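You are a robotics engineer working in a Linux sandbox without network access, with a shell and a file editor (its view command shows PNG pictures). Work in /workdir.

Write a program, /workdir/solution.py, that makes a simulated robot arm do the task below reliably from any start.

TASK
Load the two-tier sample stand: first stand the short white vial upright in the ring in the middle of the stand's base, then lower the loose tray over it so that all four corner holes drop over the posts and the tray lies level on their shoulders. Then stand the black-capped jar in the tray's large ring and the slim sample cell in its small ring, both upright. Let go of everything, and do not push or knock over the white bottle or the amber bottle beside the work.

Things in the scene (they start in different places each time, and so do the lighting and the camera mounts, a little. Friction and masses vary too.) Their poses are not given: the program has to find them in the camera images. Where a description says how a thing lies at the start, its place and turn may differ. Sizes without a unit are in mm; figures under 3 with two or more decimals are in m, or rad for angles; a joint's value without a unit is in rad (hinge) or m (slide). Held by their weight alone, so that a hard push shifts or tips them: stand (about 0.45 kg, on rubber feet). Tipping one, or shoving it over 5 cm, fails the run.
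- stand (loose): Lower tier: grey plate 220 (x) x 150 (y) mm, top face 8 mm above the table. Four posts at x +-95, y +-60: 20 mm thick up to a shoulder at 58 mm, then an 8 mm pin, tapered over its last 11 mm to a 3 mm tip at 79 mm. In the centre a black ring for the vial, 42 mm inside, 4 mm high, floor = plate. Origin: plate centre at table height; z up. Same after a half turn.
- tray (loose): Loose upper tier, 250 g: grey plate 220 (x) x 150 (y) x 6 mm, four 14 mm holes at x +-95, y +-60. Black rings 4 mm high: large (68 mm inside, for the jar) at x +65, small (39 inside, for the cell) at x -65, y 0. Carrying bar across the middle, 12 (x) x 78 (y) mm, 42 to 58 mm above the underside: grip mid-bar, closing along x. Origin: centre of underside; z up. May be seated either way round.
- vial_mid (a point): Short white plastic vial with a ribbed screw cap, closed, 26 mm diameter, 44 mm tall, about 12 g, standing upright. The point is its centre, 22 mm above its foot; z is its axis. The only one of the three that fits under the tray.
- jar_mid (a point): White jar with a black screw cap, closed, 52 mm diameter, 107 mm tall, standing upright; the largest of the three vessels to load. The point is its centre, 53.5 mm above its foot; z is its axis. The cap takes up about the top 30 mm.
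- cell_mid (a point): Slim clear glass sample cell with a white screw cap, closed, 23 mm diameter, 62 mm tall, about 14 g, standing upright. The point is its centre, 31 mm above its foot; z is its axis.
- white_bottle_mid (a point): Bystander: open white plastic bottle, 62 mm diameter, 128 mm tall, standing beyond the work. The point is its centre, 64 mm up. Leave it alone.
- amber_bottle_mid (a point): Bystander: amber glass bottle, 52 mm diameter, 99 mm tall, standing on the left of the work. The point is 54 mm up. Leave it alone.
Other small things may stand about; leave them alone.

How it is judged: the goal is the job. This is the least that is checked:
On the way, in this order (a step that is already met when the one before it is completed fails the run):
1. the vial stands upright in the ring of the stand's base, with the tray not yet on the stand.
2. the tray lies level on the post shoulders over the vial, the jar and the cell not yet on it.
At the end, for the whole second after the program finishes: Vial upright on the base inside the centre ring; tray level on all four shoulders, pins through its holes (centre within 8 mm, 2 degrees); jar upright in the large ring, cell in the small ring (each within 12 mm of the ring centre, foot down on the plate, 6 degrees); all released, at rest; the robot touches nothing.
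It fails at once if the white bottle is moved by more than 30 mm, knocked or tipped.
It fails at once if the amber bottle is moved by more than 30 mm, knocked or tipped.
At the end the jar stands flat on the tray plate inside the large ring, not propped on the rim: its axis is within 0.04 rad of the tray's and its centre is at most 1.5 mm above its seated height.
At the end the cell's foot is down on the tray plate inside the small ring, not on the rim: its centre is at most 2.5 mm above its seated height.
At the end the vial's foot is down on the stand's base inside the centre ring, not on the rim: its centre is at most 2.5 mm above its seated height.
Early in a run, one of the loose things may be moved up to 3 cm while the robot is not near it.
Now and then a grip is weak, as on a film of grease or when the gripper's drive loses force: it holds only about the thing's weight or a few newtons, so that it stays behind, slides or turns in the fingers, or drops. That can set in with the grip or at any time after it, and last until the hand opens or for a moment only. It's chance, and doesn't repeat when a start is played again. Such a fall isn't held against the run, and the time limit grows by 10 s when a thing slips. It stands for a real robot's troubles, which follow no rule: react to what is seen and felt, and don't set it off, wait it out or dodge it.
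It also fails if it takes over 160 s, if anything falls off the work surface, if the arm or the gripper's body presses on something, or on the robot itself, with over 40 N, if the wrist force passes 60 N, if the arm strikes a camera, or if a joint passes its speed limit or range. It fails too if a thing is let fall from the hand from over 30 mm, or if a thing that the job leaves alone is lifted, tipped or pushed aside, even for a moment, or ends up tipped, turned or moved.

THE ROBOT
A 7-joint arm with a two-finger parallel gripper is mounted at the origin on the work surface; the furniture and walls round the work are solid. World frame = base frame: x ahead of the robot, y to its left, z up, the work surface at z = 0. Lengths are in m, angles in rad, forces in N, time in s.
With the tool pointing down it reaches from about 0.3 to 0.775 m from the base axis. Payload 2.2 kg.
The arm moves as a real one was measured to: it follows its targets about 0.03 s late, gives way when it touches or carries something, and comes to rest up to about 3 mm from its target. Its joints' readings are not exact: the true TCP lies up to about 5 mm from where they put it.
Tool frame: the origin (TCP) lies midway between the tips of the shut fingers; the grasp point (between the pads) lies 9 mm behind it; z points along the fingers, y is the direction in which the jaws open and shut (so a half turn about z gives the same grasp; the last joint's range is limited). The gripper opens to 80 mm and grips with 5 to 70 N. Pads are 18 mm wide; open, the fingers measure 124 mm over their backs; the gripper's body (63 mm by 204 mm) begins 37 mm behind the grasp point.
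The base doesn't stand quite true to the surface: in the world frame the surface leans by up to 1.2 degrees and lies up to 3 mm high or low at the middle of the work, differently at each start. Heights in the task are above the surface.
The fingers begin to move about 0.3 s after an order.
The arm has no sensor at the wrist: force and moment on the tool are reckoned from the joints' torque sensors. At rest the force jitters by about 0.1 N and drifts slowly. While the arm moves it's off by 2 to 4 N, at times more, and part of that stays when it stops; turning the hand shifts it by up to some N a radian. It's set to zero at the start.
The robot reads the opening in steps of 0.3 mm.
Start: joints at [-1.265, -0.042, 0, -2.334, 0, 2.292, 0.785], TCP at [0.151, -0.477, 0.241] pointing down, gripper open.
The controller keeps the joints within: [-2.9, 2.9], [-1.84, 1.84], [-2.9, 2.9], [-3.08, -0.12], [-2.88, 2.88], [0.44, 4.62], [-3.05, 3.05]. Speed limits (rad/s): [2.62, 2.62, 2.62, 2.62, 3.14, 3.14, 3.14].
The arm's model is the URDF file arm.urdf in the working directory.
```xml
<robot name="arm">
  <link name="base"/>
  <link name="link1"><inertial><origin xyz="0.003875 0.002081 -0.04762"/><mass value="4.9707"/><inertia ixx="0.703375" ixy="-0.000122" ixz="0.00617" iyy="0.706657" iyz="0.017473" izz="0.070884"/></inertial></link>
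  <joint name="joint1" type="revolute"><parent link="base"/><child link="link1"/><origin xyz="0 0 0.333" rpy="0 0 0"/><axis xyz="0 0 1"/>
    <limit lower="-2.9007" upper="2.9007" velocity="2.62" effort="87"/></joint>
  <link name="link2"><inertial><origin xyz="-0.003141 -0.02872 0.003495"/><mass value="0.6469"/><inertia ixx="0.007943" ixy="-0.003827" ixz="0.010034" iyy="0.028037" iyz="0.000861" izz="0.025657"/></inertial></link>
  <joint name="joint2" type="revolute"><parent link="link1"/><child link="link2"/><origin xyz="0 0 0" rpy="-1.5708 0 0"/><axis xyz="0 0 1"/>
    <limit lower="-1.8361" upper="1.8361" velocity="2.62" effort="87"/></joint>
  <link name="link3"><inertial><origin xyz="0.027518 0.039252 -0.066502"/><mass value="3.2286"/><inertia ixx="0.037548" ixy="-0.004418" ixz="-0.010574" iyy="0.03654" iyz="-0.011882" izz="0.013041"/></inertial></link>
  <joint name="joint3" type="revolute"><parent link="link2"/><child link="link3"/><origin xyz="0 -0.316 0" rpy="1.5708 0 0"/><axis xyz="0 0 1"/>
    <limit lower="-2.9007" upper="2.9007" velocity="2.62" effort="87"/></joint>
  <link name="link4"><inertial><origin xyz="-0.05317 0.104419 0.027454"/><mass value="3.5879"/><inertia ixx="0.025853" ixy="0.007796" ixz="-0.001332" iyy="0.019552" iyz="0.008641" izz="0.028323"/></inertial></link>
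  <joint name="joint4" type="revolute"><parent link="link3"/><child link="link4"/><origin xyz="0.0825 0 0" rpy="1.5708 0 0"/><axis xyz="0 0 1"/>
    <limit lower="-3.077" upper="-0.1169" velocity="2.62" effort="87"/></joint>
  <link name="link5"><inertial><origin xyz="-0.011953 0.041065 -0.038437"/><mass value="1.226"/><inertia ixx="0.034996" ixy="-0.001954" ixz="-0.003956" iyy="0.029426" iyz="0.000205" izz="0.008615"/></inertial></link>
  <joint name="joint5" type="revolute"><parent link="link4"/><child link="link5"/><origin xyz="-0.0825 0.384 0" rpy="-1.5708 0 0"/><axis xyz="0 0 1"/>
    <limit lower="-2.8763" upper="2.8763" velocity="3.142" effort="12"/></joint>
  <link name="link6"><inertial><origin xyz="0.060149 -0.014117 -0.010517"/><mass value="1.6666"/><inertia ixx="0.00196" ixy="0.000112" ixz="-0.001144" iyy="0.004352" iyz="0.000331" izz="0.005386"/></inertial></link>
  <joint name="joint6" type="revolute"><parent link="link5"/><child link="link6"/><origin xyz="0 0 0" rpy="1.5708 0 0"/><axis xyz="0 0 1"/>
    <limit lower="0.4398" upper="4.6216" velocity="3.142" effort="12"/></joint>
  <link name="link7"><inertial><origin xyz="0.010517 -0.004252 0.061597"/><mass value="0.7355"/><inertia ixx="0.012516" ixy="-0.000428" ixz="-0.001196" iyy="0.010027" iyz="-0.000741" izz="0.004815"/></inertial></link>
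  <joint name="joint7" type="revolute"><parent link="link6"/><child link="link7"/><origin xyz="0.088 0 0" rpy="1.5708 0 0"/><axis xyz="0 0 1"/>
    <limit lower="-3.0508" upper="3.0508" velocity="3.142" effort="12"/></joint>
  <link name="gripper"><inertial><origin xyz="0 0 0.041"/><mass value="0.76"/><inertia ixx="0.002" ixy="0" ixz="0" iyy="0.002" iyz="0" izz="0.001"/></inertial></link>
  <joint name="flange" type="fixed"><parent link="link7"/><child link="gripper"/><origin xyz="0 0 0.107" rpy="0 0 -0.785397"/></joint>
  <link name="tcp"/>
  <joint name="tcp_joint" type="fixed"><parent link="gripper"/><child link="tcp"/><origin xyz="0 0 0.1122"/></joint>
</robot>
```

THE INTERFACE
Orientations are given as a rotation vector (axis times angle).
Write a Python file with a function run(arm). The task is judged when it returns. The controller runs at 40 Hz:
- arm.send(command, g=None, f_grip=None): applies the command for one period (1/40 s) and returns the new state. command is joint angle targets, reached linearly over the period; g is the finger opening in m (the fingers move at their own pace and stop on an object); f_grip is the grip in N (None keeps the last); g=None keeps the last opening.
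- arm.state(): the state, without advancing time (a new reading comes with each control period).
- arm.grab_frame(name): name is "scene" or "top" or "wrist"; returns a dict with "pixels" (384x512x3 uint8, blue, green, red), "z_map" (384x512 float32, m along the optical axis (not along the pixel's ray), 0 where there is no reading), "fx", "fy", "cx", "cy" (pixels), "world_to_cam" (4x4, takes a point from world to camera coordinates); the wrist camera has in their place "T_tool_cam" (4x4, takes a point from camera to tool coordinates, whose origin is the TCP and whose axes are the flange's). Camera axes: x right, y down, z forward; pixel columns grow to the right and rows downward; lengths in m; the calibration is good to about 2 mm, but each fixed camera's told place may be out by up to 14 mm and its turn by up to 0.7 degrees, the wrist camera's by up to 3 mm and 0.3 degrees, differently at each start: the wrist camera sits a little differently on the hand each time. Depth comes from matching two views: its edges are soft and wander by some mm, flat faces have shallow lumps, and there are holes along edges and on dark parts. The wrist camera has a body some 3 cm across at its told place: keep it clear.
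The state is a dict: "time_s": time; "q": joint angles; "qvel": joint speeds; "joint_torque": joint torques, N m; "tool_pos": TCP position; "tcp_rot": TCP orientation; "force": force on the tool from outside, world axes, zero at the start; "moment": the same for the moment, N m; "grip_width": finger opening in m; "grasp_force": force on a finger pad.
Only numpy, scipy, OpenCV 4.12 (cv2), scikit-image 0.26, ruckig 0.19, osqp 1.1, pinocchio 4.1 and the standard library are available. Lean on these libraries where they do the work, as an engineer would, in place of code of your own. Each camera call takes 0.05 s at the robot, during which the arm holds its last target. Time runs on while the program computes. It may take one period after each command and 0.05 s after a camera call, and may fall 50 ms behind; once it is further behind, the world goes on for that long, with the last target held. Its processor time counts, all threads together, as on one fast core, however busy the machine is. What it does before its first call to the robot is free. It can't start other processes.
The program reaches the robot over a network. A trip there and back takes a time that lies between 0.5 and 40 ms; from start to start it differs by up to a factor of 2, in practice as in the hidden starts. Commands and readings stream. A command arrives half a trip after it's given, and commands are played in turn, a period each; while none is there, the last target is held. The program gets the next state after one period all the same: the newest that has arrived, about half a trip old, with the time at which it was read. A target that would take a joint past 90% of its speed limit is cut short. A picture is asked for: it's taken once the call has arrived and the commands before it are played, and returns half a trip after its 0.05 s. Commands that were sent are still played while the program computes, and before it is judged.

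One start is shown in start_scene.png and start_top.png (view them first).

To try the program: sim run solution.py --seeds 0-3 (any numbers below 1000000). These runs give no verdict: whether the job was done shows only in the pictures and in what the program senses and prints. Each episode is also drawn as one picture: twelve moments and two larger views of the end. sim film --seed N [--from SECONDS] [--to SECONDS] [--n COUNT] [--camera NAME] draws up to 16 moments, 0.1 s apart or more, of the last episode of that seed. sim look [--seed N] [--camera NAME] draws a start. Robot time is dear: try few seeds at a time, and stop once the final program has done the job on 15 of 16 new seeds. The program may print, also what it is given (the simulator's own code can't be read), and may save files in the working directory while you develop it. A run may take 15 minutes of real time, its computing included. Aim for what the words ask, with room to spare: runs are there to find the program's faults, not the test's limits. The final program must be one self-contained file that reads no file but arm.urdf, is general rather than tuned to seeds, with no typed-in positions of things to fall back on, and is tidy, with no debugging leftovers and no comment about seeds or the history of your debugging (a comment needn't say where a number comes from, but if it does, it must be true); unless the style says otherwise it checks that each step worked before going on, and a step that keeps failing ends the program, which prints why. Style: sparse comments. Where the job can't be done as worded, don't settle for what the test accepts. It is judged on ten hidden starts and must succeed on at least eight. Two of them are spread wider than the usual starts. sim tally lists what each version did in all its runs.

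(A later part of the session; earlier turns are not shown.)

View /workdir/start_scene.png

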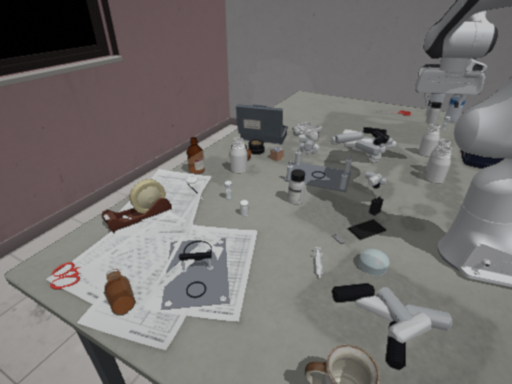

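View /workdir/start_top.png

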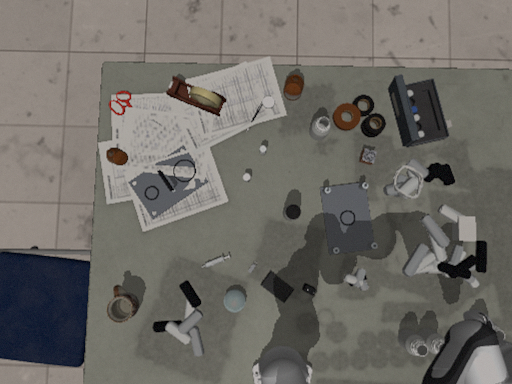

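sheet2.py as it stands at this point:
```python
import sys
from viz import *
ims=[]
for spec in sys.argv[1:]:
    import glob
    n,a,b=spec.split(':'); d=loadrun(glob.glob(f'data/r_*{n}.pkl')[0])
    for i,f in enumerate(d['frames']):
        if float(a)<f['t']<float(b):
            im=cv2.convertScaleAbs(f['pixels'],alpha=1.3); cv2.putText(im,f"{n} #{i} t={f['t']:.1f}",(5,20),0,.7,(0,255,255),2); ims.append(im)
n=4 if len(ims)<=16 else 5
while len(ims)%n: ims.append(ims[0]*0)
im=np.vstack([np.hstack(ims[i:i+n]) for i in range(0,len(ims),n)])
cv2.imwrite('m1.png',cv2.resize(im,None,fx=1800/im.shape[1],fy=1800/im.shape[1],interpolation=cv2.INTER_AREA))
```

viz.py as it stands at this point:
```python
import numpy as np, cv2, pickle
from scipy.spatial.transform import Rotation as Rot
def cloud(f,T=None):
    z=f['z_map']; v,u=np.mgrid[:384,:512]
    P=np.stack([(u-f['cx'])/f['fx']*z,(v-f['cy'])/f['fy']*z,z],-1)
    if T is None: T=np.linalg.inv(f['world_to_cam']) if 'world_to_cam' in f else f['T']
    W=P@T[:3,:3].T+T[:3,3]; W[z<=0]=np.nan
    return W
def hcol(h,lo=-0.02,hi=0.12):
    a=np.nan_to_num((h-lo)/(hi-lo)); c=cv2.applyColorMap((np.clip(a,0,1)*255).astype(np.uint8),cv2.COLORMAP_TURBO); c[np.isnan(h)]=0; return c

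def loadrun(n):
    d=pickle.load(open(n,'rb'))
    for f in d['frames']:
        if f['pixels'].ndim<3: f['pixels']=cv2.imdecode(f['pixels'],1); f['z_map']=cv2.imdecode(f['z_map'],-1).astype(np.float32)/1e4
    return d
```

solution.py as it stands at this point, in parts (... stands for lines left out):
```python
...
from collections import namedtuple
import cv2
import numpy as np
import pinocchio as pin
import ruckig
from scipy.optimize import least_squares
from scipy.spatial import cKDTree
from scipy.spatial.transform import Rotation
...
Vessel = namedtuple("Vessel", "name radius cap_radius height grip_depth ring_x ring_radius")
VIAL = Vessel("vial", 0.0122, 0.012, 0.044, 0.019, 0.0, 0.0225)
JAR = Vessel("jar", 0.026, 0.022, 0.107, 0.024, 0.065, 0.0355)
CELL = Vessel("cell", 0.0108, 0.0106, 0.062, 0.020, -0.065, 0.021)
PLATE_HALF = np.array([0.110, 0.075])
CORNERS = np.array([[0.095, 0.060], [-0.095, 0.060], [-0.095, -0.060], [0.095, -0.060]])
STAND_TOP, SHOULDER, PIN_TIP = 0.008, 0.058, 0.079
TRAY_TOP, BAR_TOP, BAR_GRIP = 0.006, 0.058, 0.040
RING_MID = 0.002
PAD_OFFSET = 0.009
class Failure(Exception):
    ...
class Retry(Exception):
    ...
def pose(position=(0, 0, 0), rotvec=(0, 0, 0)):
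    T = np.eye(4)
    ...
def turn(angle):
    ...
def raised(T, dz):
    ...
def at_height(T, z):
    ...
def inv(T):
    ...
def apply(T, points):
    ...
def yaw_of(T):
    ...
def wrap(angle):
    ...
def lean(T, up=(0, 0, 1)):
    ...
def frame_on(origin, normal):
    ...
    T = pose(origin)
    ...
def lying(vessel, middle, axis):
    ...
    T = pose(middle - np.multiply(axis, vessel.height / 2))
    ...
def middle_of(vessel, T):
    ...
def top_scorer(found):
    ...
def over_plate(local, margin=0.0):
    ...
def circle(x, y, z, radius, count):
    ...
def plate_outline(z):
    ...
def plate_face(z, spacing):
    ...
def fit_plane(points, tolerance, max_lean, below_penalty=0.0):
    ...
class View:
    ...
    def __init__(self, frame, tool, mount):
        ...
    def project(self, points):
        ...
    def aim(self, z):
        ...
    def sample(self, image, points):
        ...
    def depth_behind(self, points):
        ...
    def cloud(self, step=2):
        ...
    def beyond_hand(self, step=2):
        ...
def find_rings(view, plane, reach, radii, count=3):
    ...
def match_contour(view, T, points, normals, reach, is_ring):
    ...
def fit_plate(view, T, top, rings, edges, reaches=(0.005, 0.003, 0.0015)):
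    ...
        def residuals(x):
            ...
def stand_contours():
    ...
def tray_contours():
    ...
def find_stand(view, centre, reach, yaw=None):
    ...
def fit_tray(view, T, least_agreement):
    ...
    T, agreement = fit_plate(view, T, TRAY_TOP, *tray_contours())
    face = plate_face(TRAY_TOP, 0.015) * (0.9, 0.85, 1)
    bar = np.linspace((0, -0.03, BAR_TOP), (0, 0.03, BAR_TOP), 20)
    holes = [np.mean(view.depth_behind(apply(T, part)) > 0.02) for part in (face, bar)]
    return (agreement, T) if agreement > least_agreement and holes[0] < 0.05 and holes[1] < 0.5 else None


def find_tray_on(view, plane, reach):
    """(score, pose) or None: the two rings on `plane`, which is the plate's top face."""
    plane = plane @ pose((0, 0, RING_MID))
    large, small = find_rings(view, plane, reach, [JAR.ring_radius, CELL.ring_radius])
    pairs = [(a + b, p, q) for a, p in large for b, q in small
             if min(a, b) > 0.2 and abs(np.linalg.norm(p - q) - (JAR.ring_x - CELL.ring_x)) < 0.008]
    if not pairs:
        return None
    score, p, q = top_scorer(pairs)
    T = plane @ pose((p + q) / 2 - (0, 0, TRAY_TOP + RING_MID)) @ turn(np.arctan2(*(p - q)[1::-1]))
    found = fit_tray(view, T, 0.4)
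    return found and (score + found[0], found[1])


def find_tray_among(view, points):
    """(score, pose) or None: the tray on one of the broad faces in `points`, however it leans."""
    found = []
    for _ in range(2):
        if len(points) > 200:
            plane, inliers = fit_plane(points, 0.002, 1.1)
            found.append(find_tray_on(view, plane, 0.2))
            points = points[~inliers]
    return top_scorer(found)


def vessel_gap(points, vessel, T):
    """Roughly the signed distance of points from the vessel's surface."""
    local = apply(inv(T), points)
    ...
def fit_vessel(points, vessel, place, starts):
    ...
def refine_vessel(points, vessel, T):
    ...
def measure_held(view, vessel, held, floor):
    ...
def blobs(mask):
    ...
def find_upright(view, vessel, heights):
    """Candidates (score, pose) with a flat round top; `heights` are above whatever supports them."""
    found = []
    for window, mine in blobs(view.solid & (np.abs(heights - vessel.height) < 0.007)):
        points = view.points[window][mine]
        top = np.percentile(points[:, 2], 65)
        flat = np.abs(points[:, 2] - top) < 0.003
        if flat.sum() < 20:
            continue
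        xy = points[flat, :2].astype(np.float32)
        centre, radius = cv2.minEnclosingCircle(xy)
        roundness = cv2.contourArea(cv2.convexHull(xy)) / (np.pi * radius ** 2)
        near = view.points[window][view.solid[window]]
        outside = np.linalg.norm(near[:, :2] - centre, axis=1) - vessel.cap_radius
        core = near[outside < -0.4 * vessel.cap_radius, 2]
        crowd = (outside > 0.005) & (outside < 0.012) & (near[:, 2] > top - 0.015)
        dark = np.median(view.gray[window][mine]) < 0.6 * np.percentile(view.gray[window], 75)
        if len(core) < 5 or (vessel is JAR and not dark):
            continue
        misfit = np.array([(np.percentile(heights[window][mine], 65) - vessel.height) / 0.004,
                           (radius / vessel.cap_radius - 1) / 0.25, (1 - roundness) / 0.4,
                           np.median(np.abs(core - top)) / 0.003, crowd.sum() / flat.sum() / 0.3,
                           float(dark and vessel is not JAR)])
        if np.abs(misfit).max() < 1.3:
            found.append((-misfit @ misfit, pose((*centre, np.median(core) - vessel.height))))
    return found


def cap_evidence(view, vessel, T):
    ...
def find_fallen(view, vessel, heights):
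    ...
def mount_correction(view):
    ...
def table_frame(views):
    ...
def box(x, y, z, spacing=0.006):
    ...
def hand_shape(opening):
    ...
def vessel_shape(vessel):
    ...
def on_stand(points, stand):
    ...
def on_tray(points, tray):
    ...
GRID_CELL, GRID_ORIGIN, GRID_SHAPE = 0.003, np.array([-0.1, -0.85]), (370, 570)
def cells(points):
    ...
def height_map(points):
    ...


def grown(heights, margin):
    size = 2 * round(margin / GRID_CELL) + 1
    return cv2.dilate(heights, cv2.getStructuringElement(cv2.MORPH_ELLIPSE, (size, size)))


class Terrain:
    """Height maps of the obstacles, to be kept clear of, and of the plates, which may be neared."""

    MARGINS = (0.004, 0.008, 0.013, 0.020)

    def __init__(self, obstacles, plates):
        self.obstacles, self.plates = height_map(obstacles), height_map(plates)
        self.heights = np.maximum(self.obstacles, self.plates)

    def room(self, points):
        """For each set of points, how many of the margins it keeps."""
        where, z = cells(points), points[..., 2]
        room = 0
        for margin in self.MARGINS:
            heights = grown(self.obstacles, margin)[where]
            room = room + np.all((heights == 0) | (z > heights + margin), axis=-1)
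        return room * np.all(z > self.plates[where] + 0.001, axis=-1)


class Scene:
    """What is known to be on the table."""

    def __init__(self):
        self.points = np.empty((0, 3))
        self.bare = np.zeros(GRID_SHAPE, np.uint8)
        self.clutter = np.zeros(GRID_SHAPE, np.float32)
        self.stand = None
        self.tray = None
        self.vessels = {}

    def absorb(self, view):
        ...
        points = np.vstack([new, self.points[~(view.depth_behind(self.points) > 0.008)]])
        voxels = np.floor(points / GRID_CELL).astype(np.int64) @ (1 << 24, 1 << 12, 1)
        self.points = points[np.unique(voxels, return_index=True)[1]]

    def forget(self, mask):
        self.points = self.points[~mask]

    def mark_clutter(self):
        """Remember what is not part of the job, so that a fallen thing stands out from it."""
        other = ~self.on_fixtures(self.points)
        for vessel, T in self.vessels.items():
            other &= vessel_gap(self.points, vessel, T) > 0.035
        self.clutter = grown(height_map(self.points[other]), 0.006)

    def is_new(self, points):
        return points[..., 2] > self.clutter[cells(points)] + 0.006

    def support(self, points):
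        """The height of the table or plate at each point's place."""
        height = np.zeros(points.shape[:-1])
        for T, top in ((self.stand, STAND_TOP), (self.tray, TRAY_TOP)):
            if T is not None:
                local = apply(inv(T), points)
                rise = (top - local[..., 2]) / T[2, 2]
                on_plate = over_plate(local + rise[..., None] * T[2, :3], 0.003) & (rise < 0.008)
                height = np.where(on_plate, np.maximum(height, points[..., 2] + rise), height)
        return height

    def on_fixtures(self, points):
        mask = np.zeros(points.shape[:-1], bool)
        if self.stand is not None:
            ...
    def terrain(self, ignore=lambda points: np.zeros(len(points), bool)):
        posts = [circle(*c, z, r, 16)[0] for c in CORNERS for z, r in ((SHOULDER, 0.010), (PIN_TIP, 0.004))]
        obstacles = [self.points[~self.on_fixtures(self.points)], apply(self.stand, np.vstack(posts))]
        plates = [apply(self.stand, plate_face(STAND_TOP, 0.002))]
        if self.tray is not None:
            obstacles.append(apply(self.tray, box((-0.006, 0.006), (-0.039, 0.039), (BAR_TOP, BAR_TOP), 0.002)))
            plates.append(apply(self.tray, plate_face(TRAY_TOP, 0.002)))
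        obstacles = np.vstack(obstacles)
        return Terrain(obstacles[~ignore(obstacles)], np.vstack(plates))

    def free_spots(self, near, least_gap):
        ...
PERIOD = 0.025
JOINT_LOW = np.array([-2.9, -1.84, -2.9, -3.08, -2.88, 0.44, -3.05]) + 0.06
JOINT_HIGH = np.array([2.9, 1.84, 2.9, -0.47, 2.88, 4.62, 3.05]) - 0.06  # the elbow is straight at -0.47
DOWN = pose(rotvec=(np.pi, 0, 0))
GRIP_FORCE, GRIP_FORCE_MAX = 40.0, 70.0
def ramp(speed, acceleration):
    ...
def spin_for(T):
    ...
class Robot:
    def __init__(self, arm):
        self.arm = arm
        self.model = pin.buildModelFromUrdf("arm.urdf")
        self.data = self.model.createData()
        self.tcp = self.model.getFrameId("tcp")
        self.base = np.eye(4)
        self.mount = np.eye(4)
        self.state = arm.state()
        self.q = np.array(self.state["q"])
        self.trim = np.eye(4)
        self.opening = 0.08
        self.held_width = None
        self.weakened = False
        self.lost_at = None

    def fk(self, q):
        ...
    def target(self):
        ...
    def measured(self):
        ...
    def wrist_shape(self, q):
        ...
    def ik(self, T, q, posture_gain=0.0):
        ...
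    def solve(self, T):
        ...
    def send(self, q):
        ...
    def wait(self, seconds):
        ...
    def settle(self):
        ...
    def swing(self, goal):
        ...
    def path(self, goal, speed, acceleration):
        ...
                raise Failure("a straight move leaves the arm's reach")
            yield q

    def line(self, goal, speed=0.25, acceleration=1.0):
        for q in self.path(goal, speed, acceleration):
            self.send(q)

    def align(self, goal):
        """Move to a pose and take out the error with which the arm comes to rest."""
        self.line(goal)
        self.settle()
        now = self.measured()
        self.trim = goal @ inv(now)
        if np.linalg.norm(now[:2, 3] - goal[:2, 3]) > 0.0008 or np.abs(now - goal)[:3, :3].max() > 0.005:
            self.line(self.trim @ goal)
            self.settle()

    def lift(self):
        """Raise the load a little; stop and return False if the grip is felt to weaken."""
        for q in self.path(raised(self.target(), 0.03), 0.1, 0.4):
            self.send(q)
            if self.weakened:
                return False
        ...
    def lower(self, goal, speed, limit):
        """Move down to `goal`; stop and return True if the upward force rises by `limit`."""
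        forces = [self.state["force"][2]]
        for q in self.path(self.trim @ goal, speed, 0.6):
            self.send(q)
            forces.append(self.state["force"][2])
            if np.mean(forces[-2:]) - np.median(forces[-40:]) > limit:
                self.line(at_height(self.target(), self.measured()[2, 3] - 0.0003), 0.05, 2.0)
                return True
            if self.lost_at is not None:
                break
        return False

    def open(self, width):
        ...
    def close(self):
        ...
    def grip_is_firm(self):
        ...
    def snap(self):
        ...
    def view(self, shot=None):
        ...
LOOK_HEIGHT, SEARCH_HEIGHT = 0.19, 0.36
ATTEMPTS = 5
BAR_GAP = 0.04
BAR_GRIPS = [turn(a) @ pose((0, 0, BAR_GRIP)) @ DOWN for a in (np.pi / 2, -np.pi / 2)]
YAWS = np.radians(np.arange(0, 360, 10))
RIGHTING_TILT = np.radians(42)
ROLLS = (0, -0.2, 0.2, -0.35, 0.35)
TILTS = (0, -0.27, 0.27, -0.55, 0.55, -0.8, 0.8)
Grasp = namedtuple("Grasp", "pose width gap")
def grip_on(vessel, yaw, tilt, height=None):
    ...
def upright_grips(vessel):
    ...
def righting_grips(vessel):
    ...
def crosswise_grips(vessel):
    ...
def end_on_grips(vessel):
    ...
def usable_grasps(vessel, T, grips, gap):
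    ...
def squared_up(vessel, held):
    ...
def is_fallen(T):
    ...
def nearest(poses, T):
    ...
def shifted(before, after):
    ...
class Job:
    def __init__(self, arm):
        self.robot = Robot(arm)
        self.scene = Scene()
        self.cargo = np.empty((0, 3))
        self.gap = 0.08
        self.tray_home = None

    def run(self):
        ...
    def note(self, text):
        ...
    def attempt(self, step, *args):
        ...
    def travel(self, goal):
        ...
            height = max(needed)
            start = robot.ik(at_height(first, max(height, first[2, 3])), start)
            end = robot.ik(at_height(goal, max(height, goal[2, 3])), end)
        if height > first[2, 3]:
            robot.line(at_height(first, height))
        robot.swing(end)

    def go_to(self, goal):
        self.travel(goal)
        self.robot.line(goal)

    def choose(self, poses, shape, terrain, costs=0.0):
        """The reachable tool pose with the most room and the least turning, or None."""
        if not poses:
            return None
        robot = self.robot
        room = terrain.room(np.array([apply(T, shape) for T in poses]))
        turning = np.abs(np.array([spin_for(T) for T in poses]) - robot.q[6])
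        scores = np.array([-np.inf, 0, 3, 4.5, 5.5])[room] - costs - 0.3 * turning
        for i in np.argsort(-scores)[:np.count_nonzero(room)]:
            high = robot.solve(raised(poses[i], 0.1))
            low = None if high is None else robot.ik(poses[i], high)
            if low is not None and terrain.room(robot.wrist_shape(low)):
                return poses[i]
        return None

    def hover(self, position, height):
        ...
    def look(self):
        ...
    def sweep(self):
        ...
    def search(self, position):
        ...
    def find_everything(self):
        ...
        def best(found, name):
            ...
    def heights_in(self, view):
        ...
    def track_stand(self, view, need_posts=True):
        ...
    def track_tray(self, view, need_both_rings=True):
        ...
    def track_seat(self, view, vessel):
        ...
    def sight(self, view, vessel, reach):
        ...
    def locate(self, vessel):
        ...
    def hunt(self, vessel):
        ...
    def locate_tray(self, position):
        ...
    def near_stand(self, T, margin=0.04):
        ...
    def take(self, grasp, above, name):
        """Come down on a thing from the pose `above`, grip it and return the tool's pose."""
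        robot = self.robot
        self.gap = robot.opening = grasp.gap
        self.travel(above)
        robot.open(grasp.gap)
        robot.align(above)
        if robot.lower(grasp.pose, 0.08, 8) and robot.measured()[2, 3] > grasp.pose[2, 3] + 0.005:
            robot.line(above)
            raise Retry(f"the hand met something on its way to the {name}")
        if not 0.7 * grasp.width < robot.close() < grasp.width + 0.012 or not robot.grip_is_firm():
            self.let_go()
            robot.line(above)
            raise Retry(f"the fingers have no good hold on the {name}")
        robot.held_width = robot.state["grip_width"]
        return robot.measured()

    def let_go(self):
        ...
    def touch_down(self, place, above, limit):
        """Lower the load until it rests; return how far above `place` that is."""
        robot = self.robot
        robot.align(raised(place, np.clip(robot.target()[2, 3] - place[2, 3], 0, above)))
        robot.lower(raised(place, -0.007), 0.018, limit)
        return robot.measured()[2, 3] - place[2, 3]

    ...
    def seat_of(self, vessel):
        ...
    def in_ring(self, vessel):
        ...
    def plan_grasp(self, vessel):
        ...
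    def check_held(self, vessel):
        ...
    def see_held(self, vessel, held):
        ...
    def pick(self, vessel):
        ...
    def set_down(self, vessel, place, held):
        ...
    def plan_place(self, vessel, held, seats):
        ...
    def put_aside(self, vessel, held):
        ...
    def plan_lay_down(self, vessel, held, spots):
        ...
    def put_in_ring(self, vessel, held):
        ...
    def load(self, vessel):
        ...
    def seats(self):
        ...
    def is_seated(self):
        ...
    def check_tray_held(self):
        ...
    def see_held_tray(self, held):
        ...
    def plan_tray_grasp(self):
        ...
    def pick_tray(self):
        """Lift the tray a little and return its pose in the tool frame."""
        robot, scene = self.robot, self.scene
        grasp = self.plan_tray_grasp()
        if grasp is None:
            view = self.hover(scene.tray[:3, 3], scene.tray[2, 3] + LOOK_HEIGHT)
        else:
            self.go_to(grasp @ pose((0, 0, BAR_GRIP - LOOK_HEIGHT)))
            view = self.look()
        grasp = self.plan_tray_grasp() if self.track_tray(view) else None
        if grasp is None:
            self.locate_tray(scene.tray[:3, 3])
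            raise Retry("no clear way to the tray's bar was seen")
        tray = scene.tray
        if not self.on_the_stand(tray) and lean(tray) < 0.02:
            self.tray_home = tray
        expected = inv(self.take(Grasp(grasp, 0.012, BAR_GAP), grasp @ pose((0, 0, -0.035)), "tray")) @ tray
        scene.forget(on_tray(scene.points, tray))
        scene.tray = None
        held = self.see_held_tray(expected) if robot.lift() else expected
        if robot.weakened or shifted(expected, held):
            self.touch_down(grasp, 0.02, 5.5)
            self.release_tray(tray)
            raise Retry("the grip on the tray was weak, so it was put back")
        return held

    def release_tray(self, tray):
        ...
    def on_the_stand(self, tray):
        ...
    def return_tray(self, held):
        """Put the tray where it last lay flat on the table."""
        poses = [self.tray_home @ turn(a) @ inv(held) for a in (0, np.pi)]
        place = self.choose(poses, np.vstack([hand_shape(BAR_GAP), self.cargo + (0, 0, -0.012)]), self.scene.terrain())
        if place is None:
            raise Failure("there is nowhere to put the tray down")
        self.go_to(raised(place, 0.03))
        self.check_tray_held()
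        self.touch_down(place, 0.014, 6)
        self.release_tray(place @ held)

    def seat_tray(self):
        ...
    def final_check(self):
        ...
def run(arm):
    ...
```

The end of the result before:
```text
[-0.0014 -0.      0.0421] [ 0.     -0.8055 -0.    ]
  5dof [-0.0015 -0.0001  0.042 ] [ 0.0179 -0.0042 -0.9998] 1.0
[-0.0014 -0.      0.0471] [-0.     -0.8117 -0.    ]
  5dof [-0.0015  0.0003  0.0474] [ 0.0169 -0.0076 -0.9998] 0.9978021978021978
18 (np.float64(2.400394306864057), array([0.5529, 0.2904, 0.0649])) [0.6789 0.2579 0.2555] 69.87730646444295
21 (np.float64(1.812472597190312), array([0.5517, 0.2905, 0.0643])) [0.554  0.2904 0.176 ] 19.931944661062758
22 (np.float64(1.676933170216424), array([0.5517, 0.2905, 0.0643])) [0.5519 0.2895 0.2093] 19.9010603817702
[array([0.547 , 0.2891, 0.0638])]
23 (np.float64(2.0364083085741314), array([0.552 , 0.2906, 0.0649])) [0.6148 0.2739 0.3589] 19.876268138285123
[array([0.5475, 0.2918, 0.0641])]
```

```bash
cd /workdir; python3 - <<'E'
s=open('solution.py').read()
def rep(a,b,n=1):
    global s
    assert s.count(a)==n,(a,s.count(a)); s=s.replace(a,b)
def between(a,b,new):
    global s
    i=s.index(a); j=s.index(b,i); s=s[:i]+new+s[j:]
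between('def find_tray_on(','def find_tray_among(','''def find_tray_on(view, plane, reach):
    """(score, pose) or None: both rings, or one and the bar, where `plane` is the plate's top face."""
    large, small = find_rings(view, plane @ pose((0, 0, RING_MID)), reach, [JAR.ring_radius, CELL.ring_radius])
    guesses = [(a + b, (p + q) / 2, np.arctan2(*(p - q)[1::-1])) for a, p in large for b, q in small
               if min(a, b) > 0.2 and abs(np.linalg.norm(p - q) - (JAR.ring_x - CELL.ring_x)) < 0.008]
    if not guesses:
        points = apply(inv(plane), view.beyond_hand())
        tops = points[np.abs(points[:, 2] - (BAR_TOP - TRAY_TOP)) < 0.007]
        for (score, ring), ring_x in ((large[0], JAR.ring_x), (small[0], CELL.ring_x)):
            near = tops[np.linalg.norm(tops[:, :2] - ring[:2], axis=1) < 0.1] - ring
            for yaw in np.radians(np.arange(0, 360, 2)) if score > 0.4 else ():
                x, y, _ = np.abs(near @ turn(yaw)[:3, :3] + (ring_x, 0, 0)).T
                fill = np.sum((x < 0.006) & (y < 0.04)) / (np.sum((x < 0.02) & (y < 0.05)) + 20)
                if fill > 0.5:
                    guesses.append((score + fill - 1, ring - ring_x * turn(yaw)[:3, 0], yaw))
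    if not guesses:
        return None
    score, centre, yaw = top_scorer(guesses)
    found = fit_tray(view, plane @ pose(centre - (0, 0, TRAY_TOP)) @ turn(yaw), 0.33)
    return found and (score + found[0], found[1])


''')
rep("near = view.points[window][view.solid[window]]","near = view.points[window][view.solid[window] & (heights[window] != 0)]")
between('class Terrain:','class Scene:','''class Terrain:
    """Height maps of the obstacles, of the plates, and of the clutter that hangs over a plate."""

    MARGINS = (0.004, 0.008, 0.013, 0.020)

    def __init__(self, obstacles, plates, overhang):
        self.obstacles, self.plates, self.overhang = height_map(obstacles), height_map(plates), height_map(overhang)
        self.heights = np.maximum.reduce([self.obstacles, self.plates, self.overhang])

    def room(self, points):
        """For each set of points, how many of the margins it keeps from the obstacles."""
        where, z = cells(points), points[..., 2]
        room = 0
        for margin in self.MARGINS:
            heights = grown(self.obstacles, margin)[where]
            room = room + np.all((heights == 0) | (z > heights + margin), axis=-1)
        return room * np.all(z > self.plates[where] + 0.001, axis=-1)

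    def overlap(self, points):
        """For each set of points, the share of them that reach into the overhang."""
        heights = grown(self.overhang, 0.006)[cells(points)]
        return np.mean((heights > 0) & (points[..., 2] < heights + 0.006), axis=-1)


''')
between('    def mark_clutter(','    def is_new(','''    def mark_clutter(self):
        """Remember what is not part of the job, so that a fallen thing stands out from it."""
        other = ~self.on_fixtures(self.points)
        for vessel, T in self.vessels.items():
            other &= vessel_gap(self.points, vessel, T) > 0.035
        self.clutter = grown(height_map(self.points[other]), 0.006)
        self.clutter_labels = cv2.connectedComponents((self.clutter > 0.02).astype(np.uint8))[1]

    def overhangs(self, points):
        """Which points belong to a piece of clutter that reaches in over a plate."""
        labels = self.clutter_labels[cells(points)] * ~self.is_new(points)
        inside = np.zeros(len(points), bool)
        for T in (self.stand, self.tray, self.tray_home):
            if T is not None:
                inside |= over_plate(apply(inv(T), points), -0.003)
        counts = np.bincount(labels[inside], minlength=labels.max() + 1)
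        return (labels > 0) & (counts[labels] >= 10)

''')
rep('''        self.stand = None
        self.tray = None
''','''        self.clutter_labels = np.zeros(GRID_SHAPE, int)
        self.stand = self.tray = self.tray_home = None
''')
rep("        self.tray_home = None\n\n    def run","\n    def run")
rep("            self.tray_home = tray","            scene.tray_home = tray")
rep("poses = [self.tray_home @","poses = [self.scene.tray_home @")
rep('''        obstacles = [self.points[~self.on_fixtures(self.points)], apply(self.stand, np.vstack(posts))]
''','''        loose = self.points[~self.on_fixtures(self.points)]
        overhang = self.overhangs(loose)
        obstacles = [loose[~overhang], apply(self.stand, np.vstack(posts))]
''')
rep("return Terrain(obstacles[~ignore(obstacles)], np.vstack(plates))","return Terrain(obstacles[~ignore(obstacles)], np.vstack(plates), loose[overhang])")
rep('''        room = terrain.room(np.array([apply(T, shape) for T in poses]))
''','''        points = np.array([apply(T, shape) for T in poses])
        room, overlap = terrain.room(points), terrain.overlap(points)
''')
rep("[room] - costs - 0.3 * turning","[room] - costs - 0.3 * turning - 2 * (overlap > 0) - 20 * overlap")
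between("    def align(","    def lift(",'''    def align(self, goal):
        """Take out the error with which the arm rests at `goal`; return that correction."""
        self.settle()
        now = self.measured()
        trim = goal @ inv(now)
        if np.linalg.norm(now[:2, 3] - goal[:2, 3]) > 0.0008 or np.abs(now - goal)[:3, :3].max() > 0.005:
            self.line(trim @ goal)
            self.settle()
        return trim

''')
rep("        self.trim = np.eye(4)\n","")
rep("for q in self.path(self.trim @ goal, speed, 0.6):","for q in self.path(goal, speed, 0.8):")
rep('''    def go_to(self, goal):
        self.travel(goal)
        self.robot.line(goal)
''','''    def sink(self, goal):
        """Move straight to `goal`, feeling the way slowly if that leads in among overhanging clutter."""
        shape = np.vstack([hand_shape(0.08), self.cargo])
        wary = self.scene.terrain().overlap(apply(goal, shape)) > 0
        if self.robot.lower(goal, *((0.04, 5) if wary else (0.25, 12))):
            self.robot.line(raised(self.robot.target(), 0.02))
            raise Failure("something is in the hand's way")

    def go_to(self, goal):
        self.travel(goal)
        self.sink(goal)
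''')
rep('''        robot.align(above)
        if robot.lower(grasp.pose, 0.08, 8) and robot''','''        self.sink(above)
        if robot.lower(robot.align(above) @ grasp.pose, 0.07, 8) and robot''')
rep('''        robot.align(raised(place, np.clip(robot.target()[2, 3] - place[2, 3], 0, above)))
        robot.lower(raised(place, -0.007), 0.018, limit)
''','''        start = raised(place, np.clip(robot.target()[2, 3] - place[2, 3], 0, above))
        self.sink(start)
        robot.lower(robot.align(start) @ raised(place, -0.007), 0.018, limit)
''')
open('solution.py','w').write(s)
E
rm -f data/r_*.pkl; sim run dev.py --seeds 17,114,136,134,117,102,125,109 | grep -v "^  printed\|^    {}"
```

```text
seed 17: ran (75.23 s, 3.57 s of it while the program computed)
  peaks (forces smoothed over 0.04 s; joint_speed as a share of its limit): {'wrist_N': 4.79, 'joint_speed': 0.75}
    /workdir/data/r_24473883_2836.pkl
     26.4 s: the vial stands 1.2 mm from its ring's centre
     44.6 s: the tray lies on the shoulders
     58.7 s: the jar stands 0.6 mm from its ring's centre
     72.2 s: the cell stands 1.5 mm from its ring's centre
     73.6 s: the stand is loaded
seed 114: ran (82.49 s, 3.82 s of it while the program computed)
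  peaks (forces smoothed over 0.04 s; joint_speed as a share of its limit): {'wrist_N': 6.01, 'joint_speed': 0.72}
    /workdir/data/r_24473873_2837.pkl
     21.7 s: the vial stands 0.6 mm from its ring's centre
     41.2 s: the tray lies on the shoulders
     54.6 s: the jar stands 1.8 mm from its ring's centre
       WEAK cell t=58.89 since=0.05 gf=12.6 z=0.039
     61.0 s: the grip on the cell was weak, so it was put back
       WEAK cell t=64.91 since=0.08 gf=25.2 z=0.039
     67.0 s: the grip on the cell was weak, so it was put back
     79.6 s: the cell stands 0.3 mm from its ring's centre
     80.9 s: the stand is loaded
seed 136: ran (68.18 s, 3.48 s of it while the program computed)
  peaks (forces smoothed over 0.04 s; joint_speed as a share of its limit): {'wrist_N': 4.75, 'joint_speed': 0.75}
    /workdir/data/r_24473471_2840.pkl
     22.4 s: the vial stands 0.9 mm from its ring's centre
     39.7 s: the tray lies on the shoulders
     51.9 s: the jar stands 2.1 mm from its ring's centre
     65.2 s: the cell stands 1.4 mm from its ring's centre
     66.6 s: the stand is loaded
seed 134: ran (68.87 s, 3.48 s of it while the program computed)
  peaks (forces smoothed over 0.04 s; joint_speed as a share of its limit): {'wrist_N': 5.22, 'joint_speed': 0.72}
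    /workdir/data/r_24473468_2841.pkl
     21.8 s: the vial stands 0.4 mm from its ring's centre
     39.0 s: the tray lies on the shoulders
     52.2 s: the jar stands 1.5 mm from its ring's centre
     65.9 s: the cell stands 0.5 mm from its ring's centre
     67.3 s: the stand is loaded
seed 117: ran (69.02 s, 3.59 s of it while the program computed)
  peaks (forces smoothed over 0.04 s; joint_speed as a share of its limit): {'wrist_N': 5.38, 'joint_speed': 0.77}
    /workdir/data/r_24576879_2880.pkl
     23.2 s: the vial stands 1.0 mm from its ring's centre
     40.1 s: the tray lies on the shoulders
     52.5 s: the jar stands 2.6 mm from its ring's centre
     66.1 s: the cell stands 1.6 mm from its ring's centre
     67.5 s: the stand is loaded
seed 102: ran (74.75 s, 3.68 s of it while the program computed)
  peaks (forces smoothed over 0.04 s; joint_speed as a share of its limit): {'wrist_N': 5.35, 'joint_speed': 0.75}
    /workdir/data/r_24576986_2883.pkl
       WEAK vial t=13.27 since=0.07 gf=14.0 z=0.023
     15.4 s: the grip on the vial was weak, so it was put back
     28.5 s: the vial stands 0.8 mm from its ring's centre
     45.5 s: the tray lies on the shoulders
     59.0 s: the jar stands 0.8 mm from its ring's centre
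     71.9 s: the cell stands 2.2 mm from its ring's centre
     73.2 s: the stand is loaded
seed 125: ran (67.43 s, 3.63 s of it while the program computed)
  peaks (forces smoothed over 0.04 s; joint_speed as a share of its limit): {'wrist_N': 5.93, 'joint_speed': 0.73}
    /workdir/data/r_24590086_2898.pkl
     21.1 s: the vial stands 0.7 mm from its ring's centre
     38.5 s: the tray lies on the shoulders
     50.6 s: the jar stands 1.9 mm from its ring's centre
     64.5 s: the cell stands 1.1 mm from its ring's centre
     65.9 s: the stand is loaded
seed 109: ran (66.43 s, 3.62 s of it while the program computed)
  peaks (forces smoothed over 0.04 s; joint_speed as a share of its limit): {'wrist_N': 7.73, 'joint_speed': 0.76}
    /workdir/data/r_24612547_2911.pkl
       WEAK vial t=14.53 since=1.08 gf=7.2 z=0.062
     22.5 s: the vial stands 0.2 mm from its ring's centre
     39.5 s: the tray lies on the shoulders
     51.4 s: the jar stands 1.2 mm from its ring's centre
     63.5 s: the cell stands 1.3 mm from its ring's centre
     64.9 s: the stand is loaded
seed 17 drawn, picture: /workdir/pics/film_35_17.png
seed 102 drawn, picture: /workdir/pics/film_35_102.png
seed 109 drawn, picture: /workdir/pics/film_35_109.png
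seed 114 drawn, picture: /workdir/pics/film_35_114.png
seed 117 drawn, picture: /workdir/pics/film_35_117.png
seed 125 drawn, picture: /workdir/pics/film_35_125.png
seed 134 drawn, picture: /workdir/pics/film_35_134.png
seed 136 drawn, picture: /workdir/pics/film_35_136.png
8 run
```

View /workdir/pics/film_35_17.png

```bash
cd /workdir; python3 sheet2.py 2841:8:22 2911:10:23; cat > t12.py <<'E'
from viz import *
import glob
np.set_printoptions(precision=4,suppress=True,linewidth=200)
for n,a,b in (('2911',14.4,15.2),('2837',58.8,60.0),('2837',64.8,65.8),('2883',13.2,14.2)):
    d=loadrun(glob.glob(f'data/r_*{n}.pkl')[0]); print(n,[round(l[2]['grasp_force']) for l in d['log'] if a<l[2]['time_s']<b])
for n in sorted(glob.glob('data/r_*.pkl')):
    d=loadrun(n); L=d['log']; v=np.array([np.abs(l[2]['qvel'])/[2.62,2.62,2.62,2.62,3.14,3.14,3.14] for l in L]); i=v.max(1).argmax(); print(n,v.max(0),L[i][2]['time_s'])
E
python3 t12.py
```

View /workdir/m1.png

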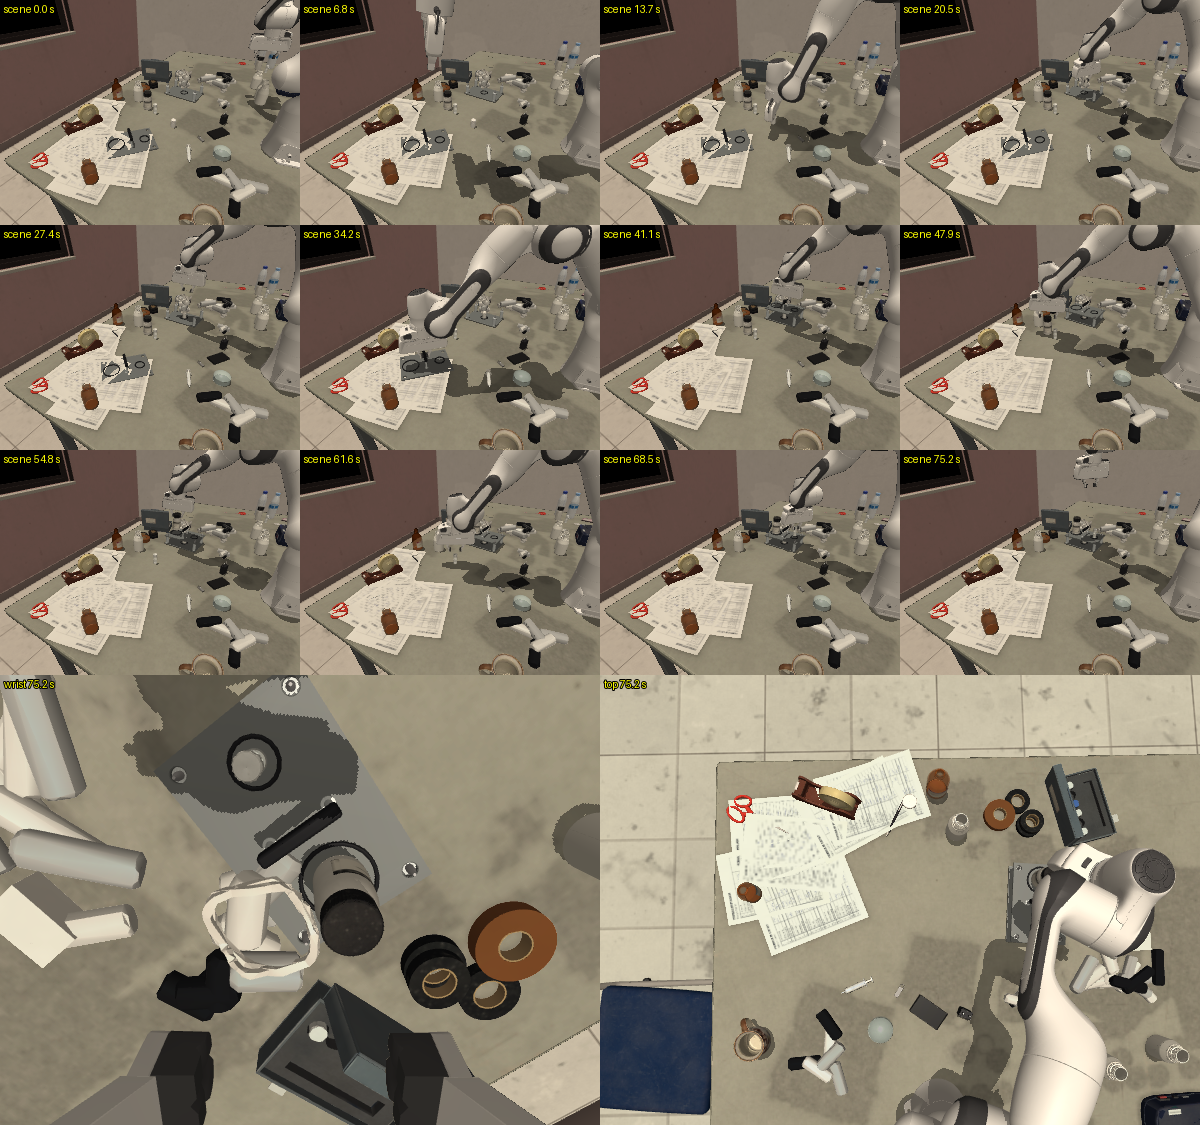

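```text
2911 [7, 7, 7, 7, 7, 7, 7, 7, 7, 7, 7, 7, 7, 7, 7, 7, 7, 7, 7, 7, 7, 7, 7, 7, 7, 7]
2837 [40, 40, 40, 30, 13, 5, 2, 1, 1, 1, 1, 1, 1, 1, 1, 1, 1, 1, 1, 1, 1, 1, 1, 1, 1, 1, 1, 1, 1, 1, 1, 1, 1, 1, 1, 1, 1, 1, 1, 1, 1, 1, 1, 1, 1, 1, 1, 1]
2837 [40, 40, 40, 40, 28, 25, 24, 24, 24, 24, 24, 24, 24, 24, 24, 24, 24, 24, 24, 24, 24, 24, 24, 24, 24, 24, 24, 24, 24, 24, 24, 23, 23, 24, 24, 24, 24, 24, 24, 24]
2883 [40, 40, 30, 14, 10, 9, 9, 9, 9, 9, 9, 9, 9, 9, 9, 9, 9, 9, 9, 9, 9, 9, 9, 9, 9, 9, 9, 9, 9, 9, 9, 9, 9, 9, 9, 9, 9, 9, 9, 9]
data/r_24473468_2841.pkl [0.4207 0.3142 0.0225 0.4676 0.0224 0.3293 0.7247] 22.475
data/r_24473471_2840.pkl [0.4314 0.3007 0.0227 0.3579 0.0176 0.3311 0.7497] 23.1167
data/r_24473873_2837.pkl [0.3915 0.3509 0.023  0.4758 0.0117 0.3296 0.7173] 22.4167
data/r_24473883_2836.pkl [0.3927 0.3362 0.0226 0.4477 0.0156 0.3297 0.7529] 27.0917
data/r_24576879_2880.pkl [0.3882 0.446  0.0263 0.4783 0.0186 0.3294 0.7654] 9.5667
data/r_24576986_2883.pkl [0.4701 0.4244 0.0226 0.4326 0.0135 0.3293 0.7458] 29.2333
data/r_24590086_2898.pkl [0.4133 0.3384 0.0225 0.3799 0.0183 0.3293 0.7311] 21.8333
data/r_24612547_2911.pkl [0.4195 0.3213 0.0225 0.3675 0.0108 0.3293 0.7562] 23.2083
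```

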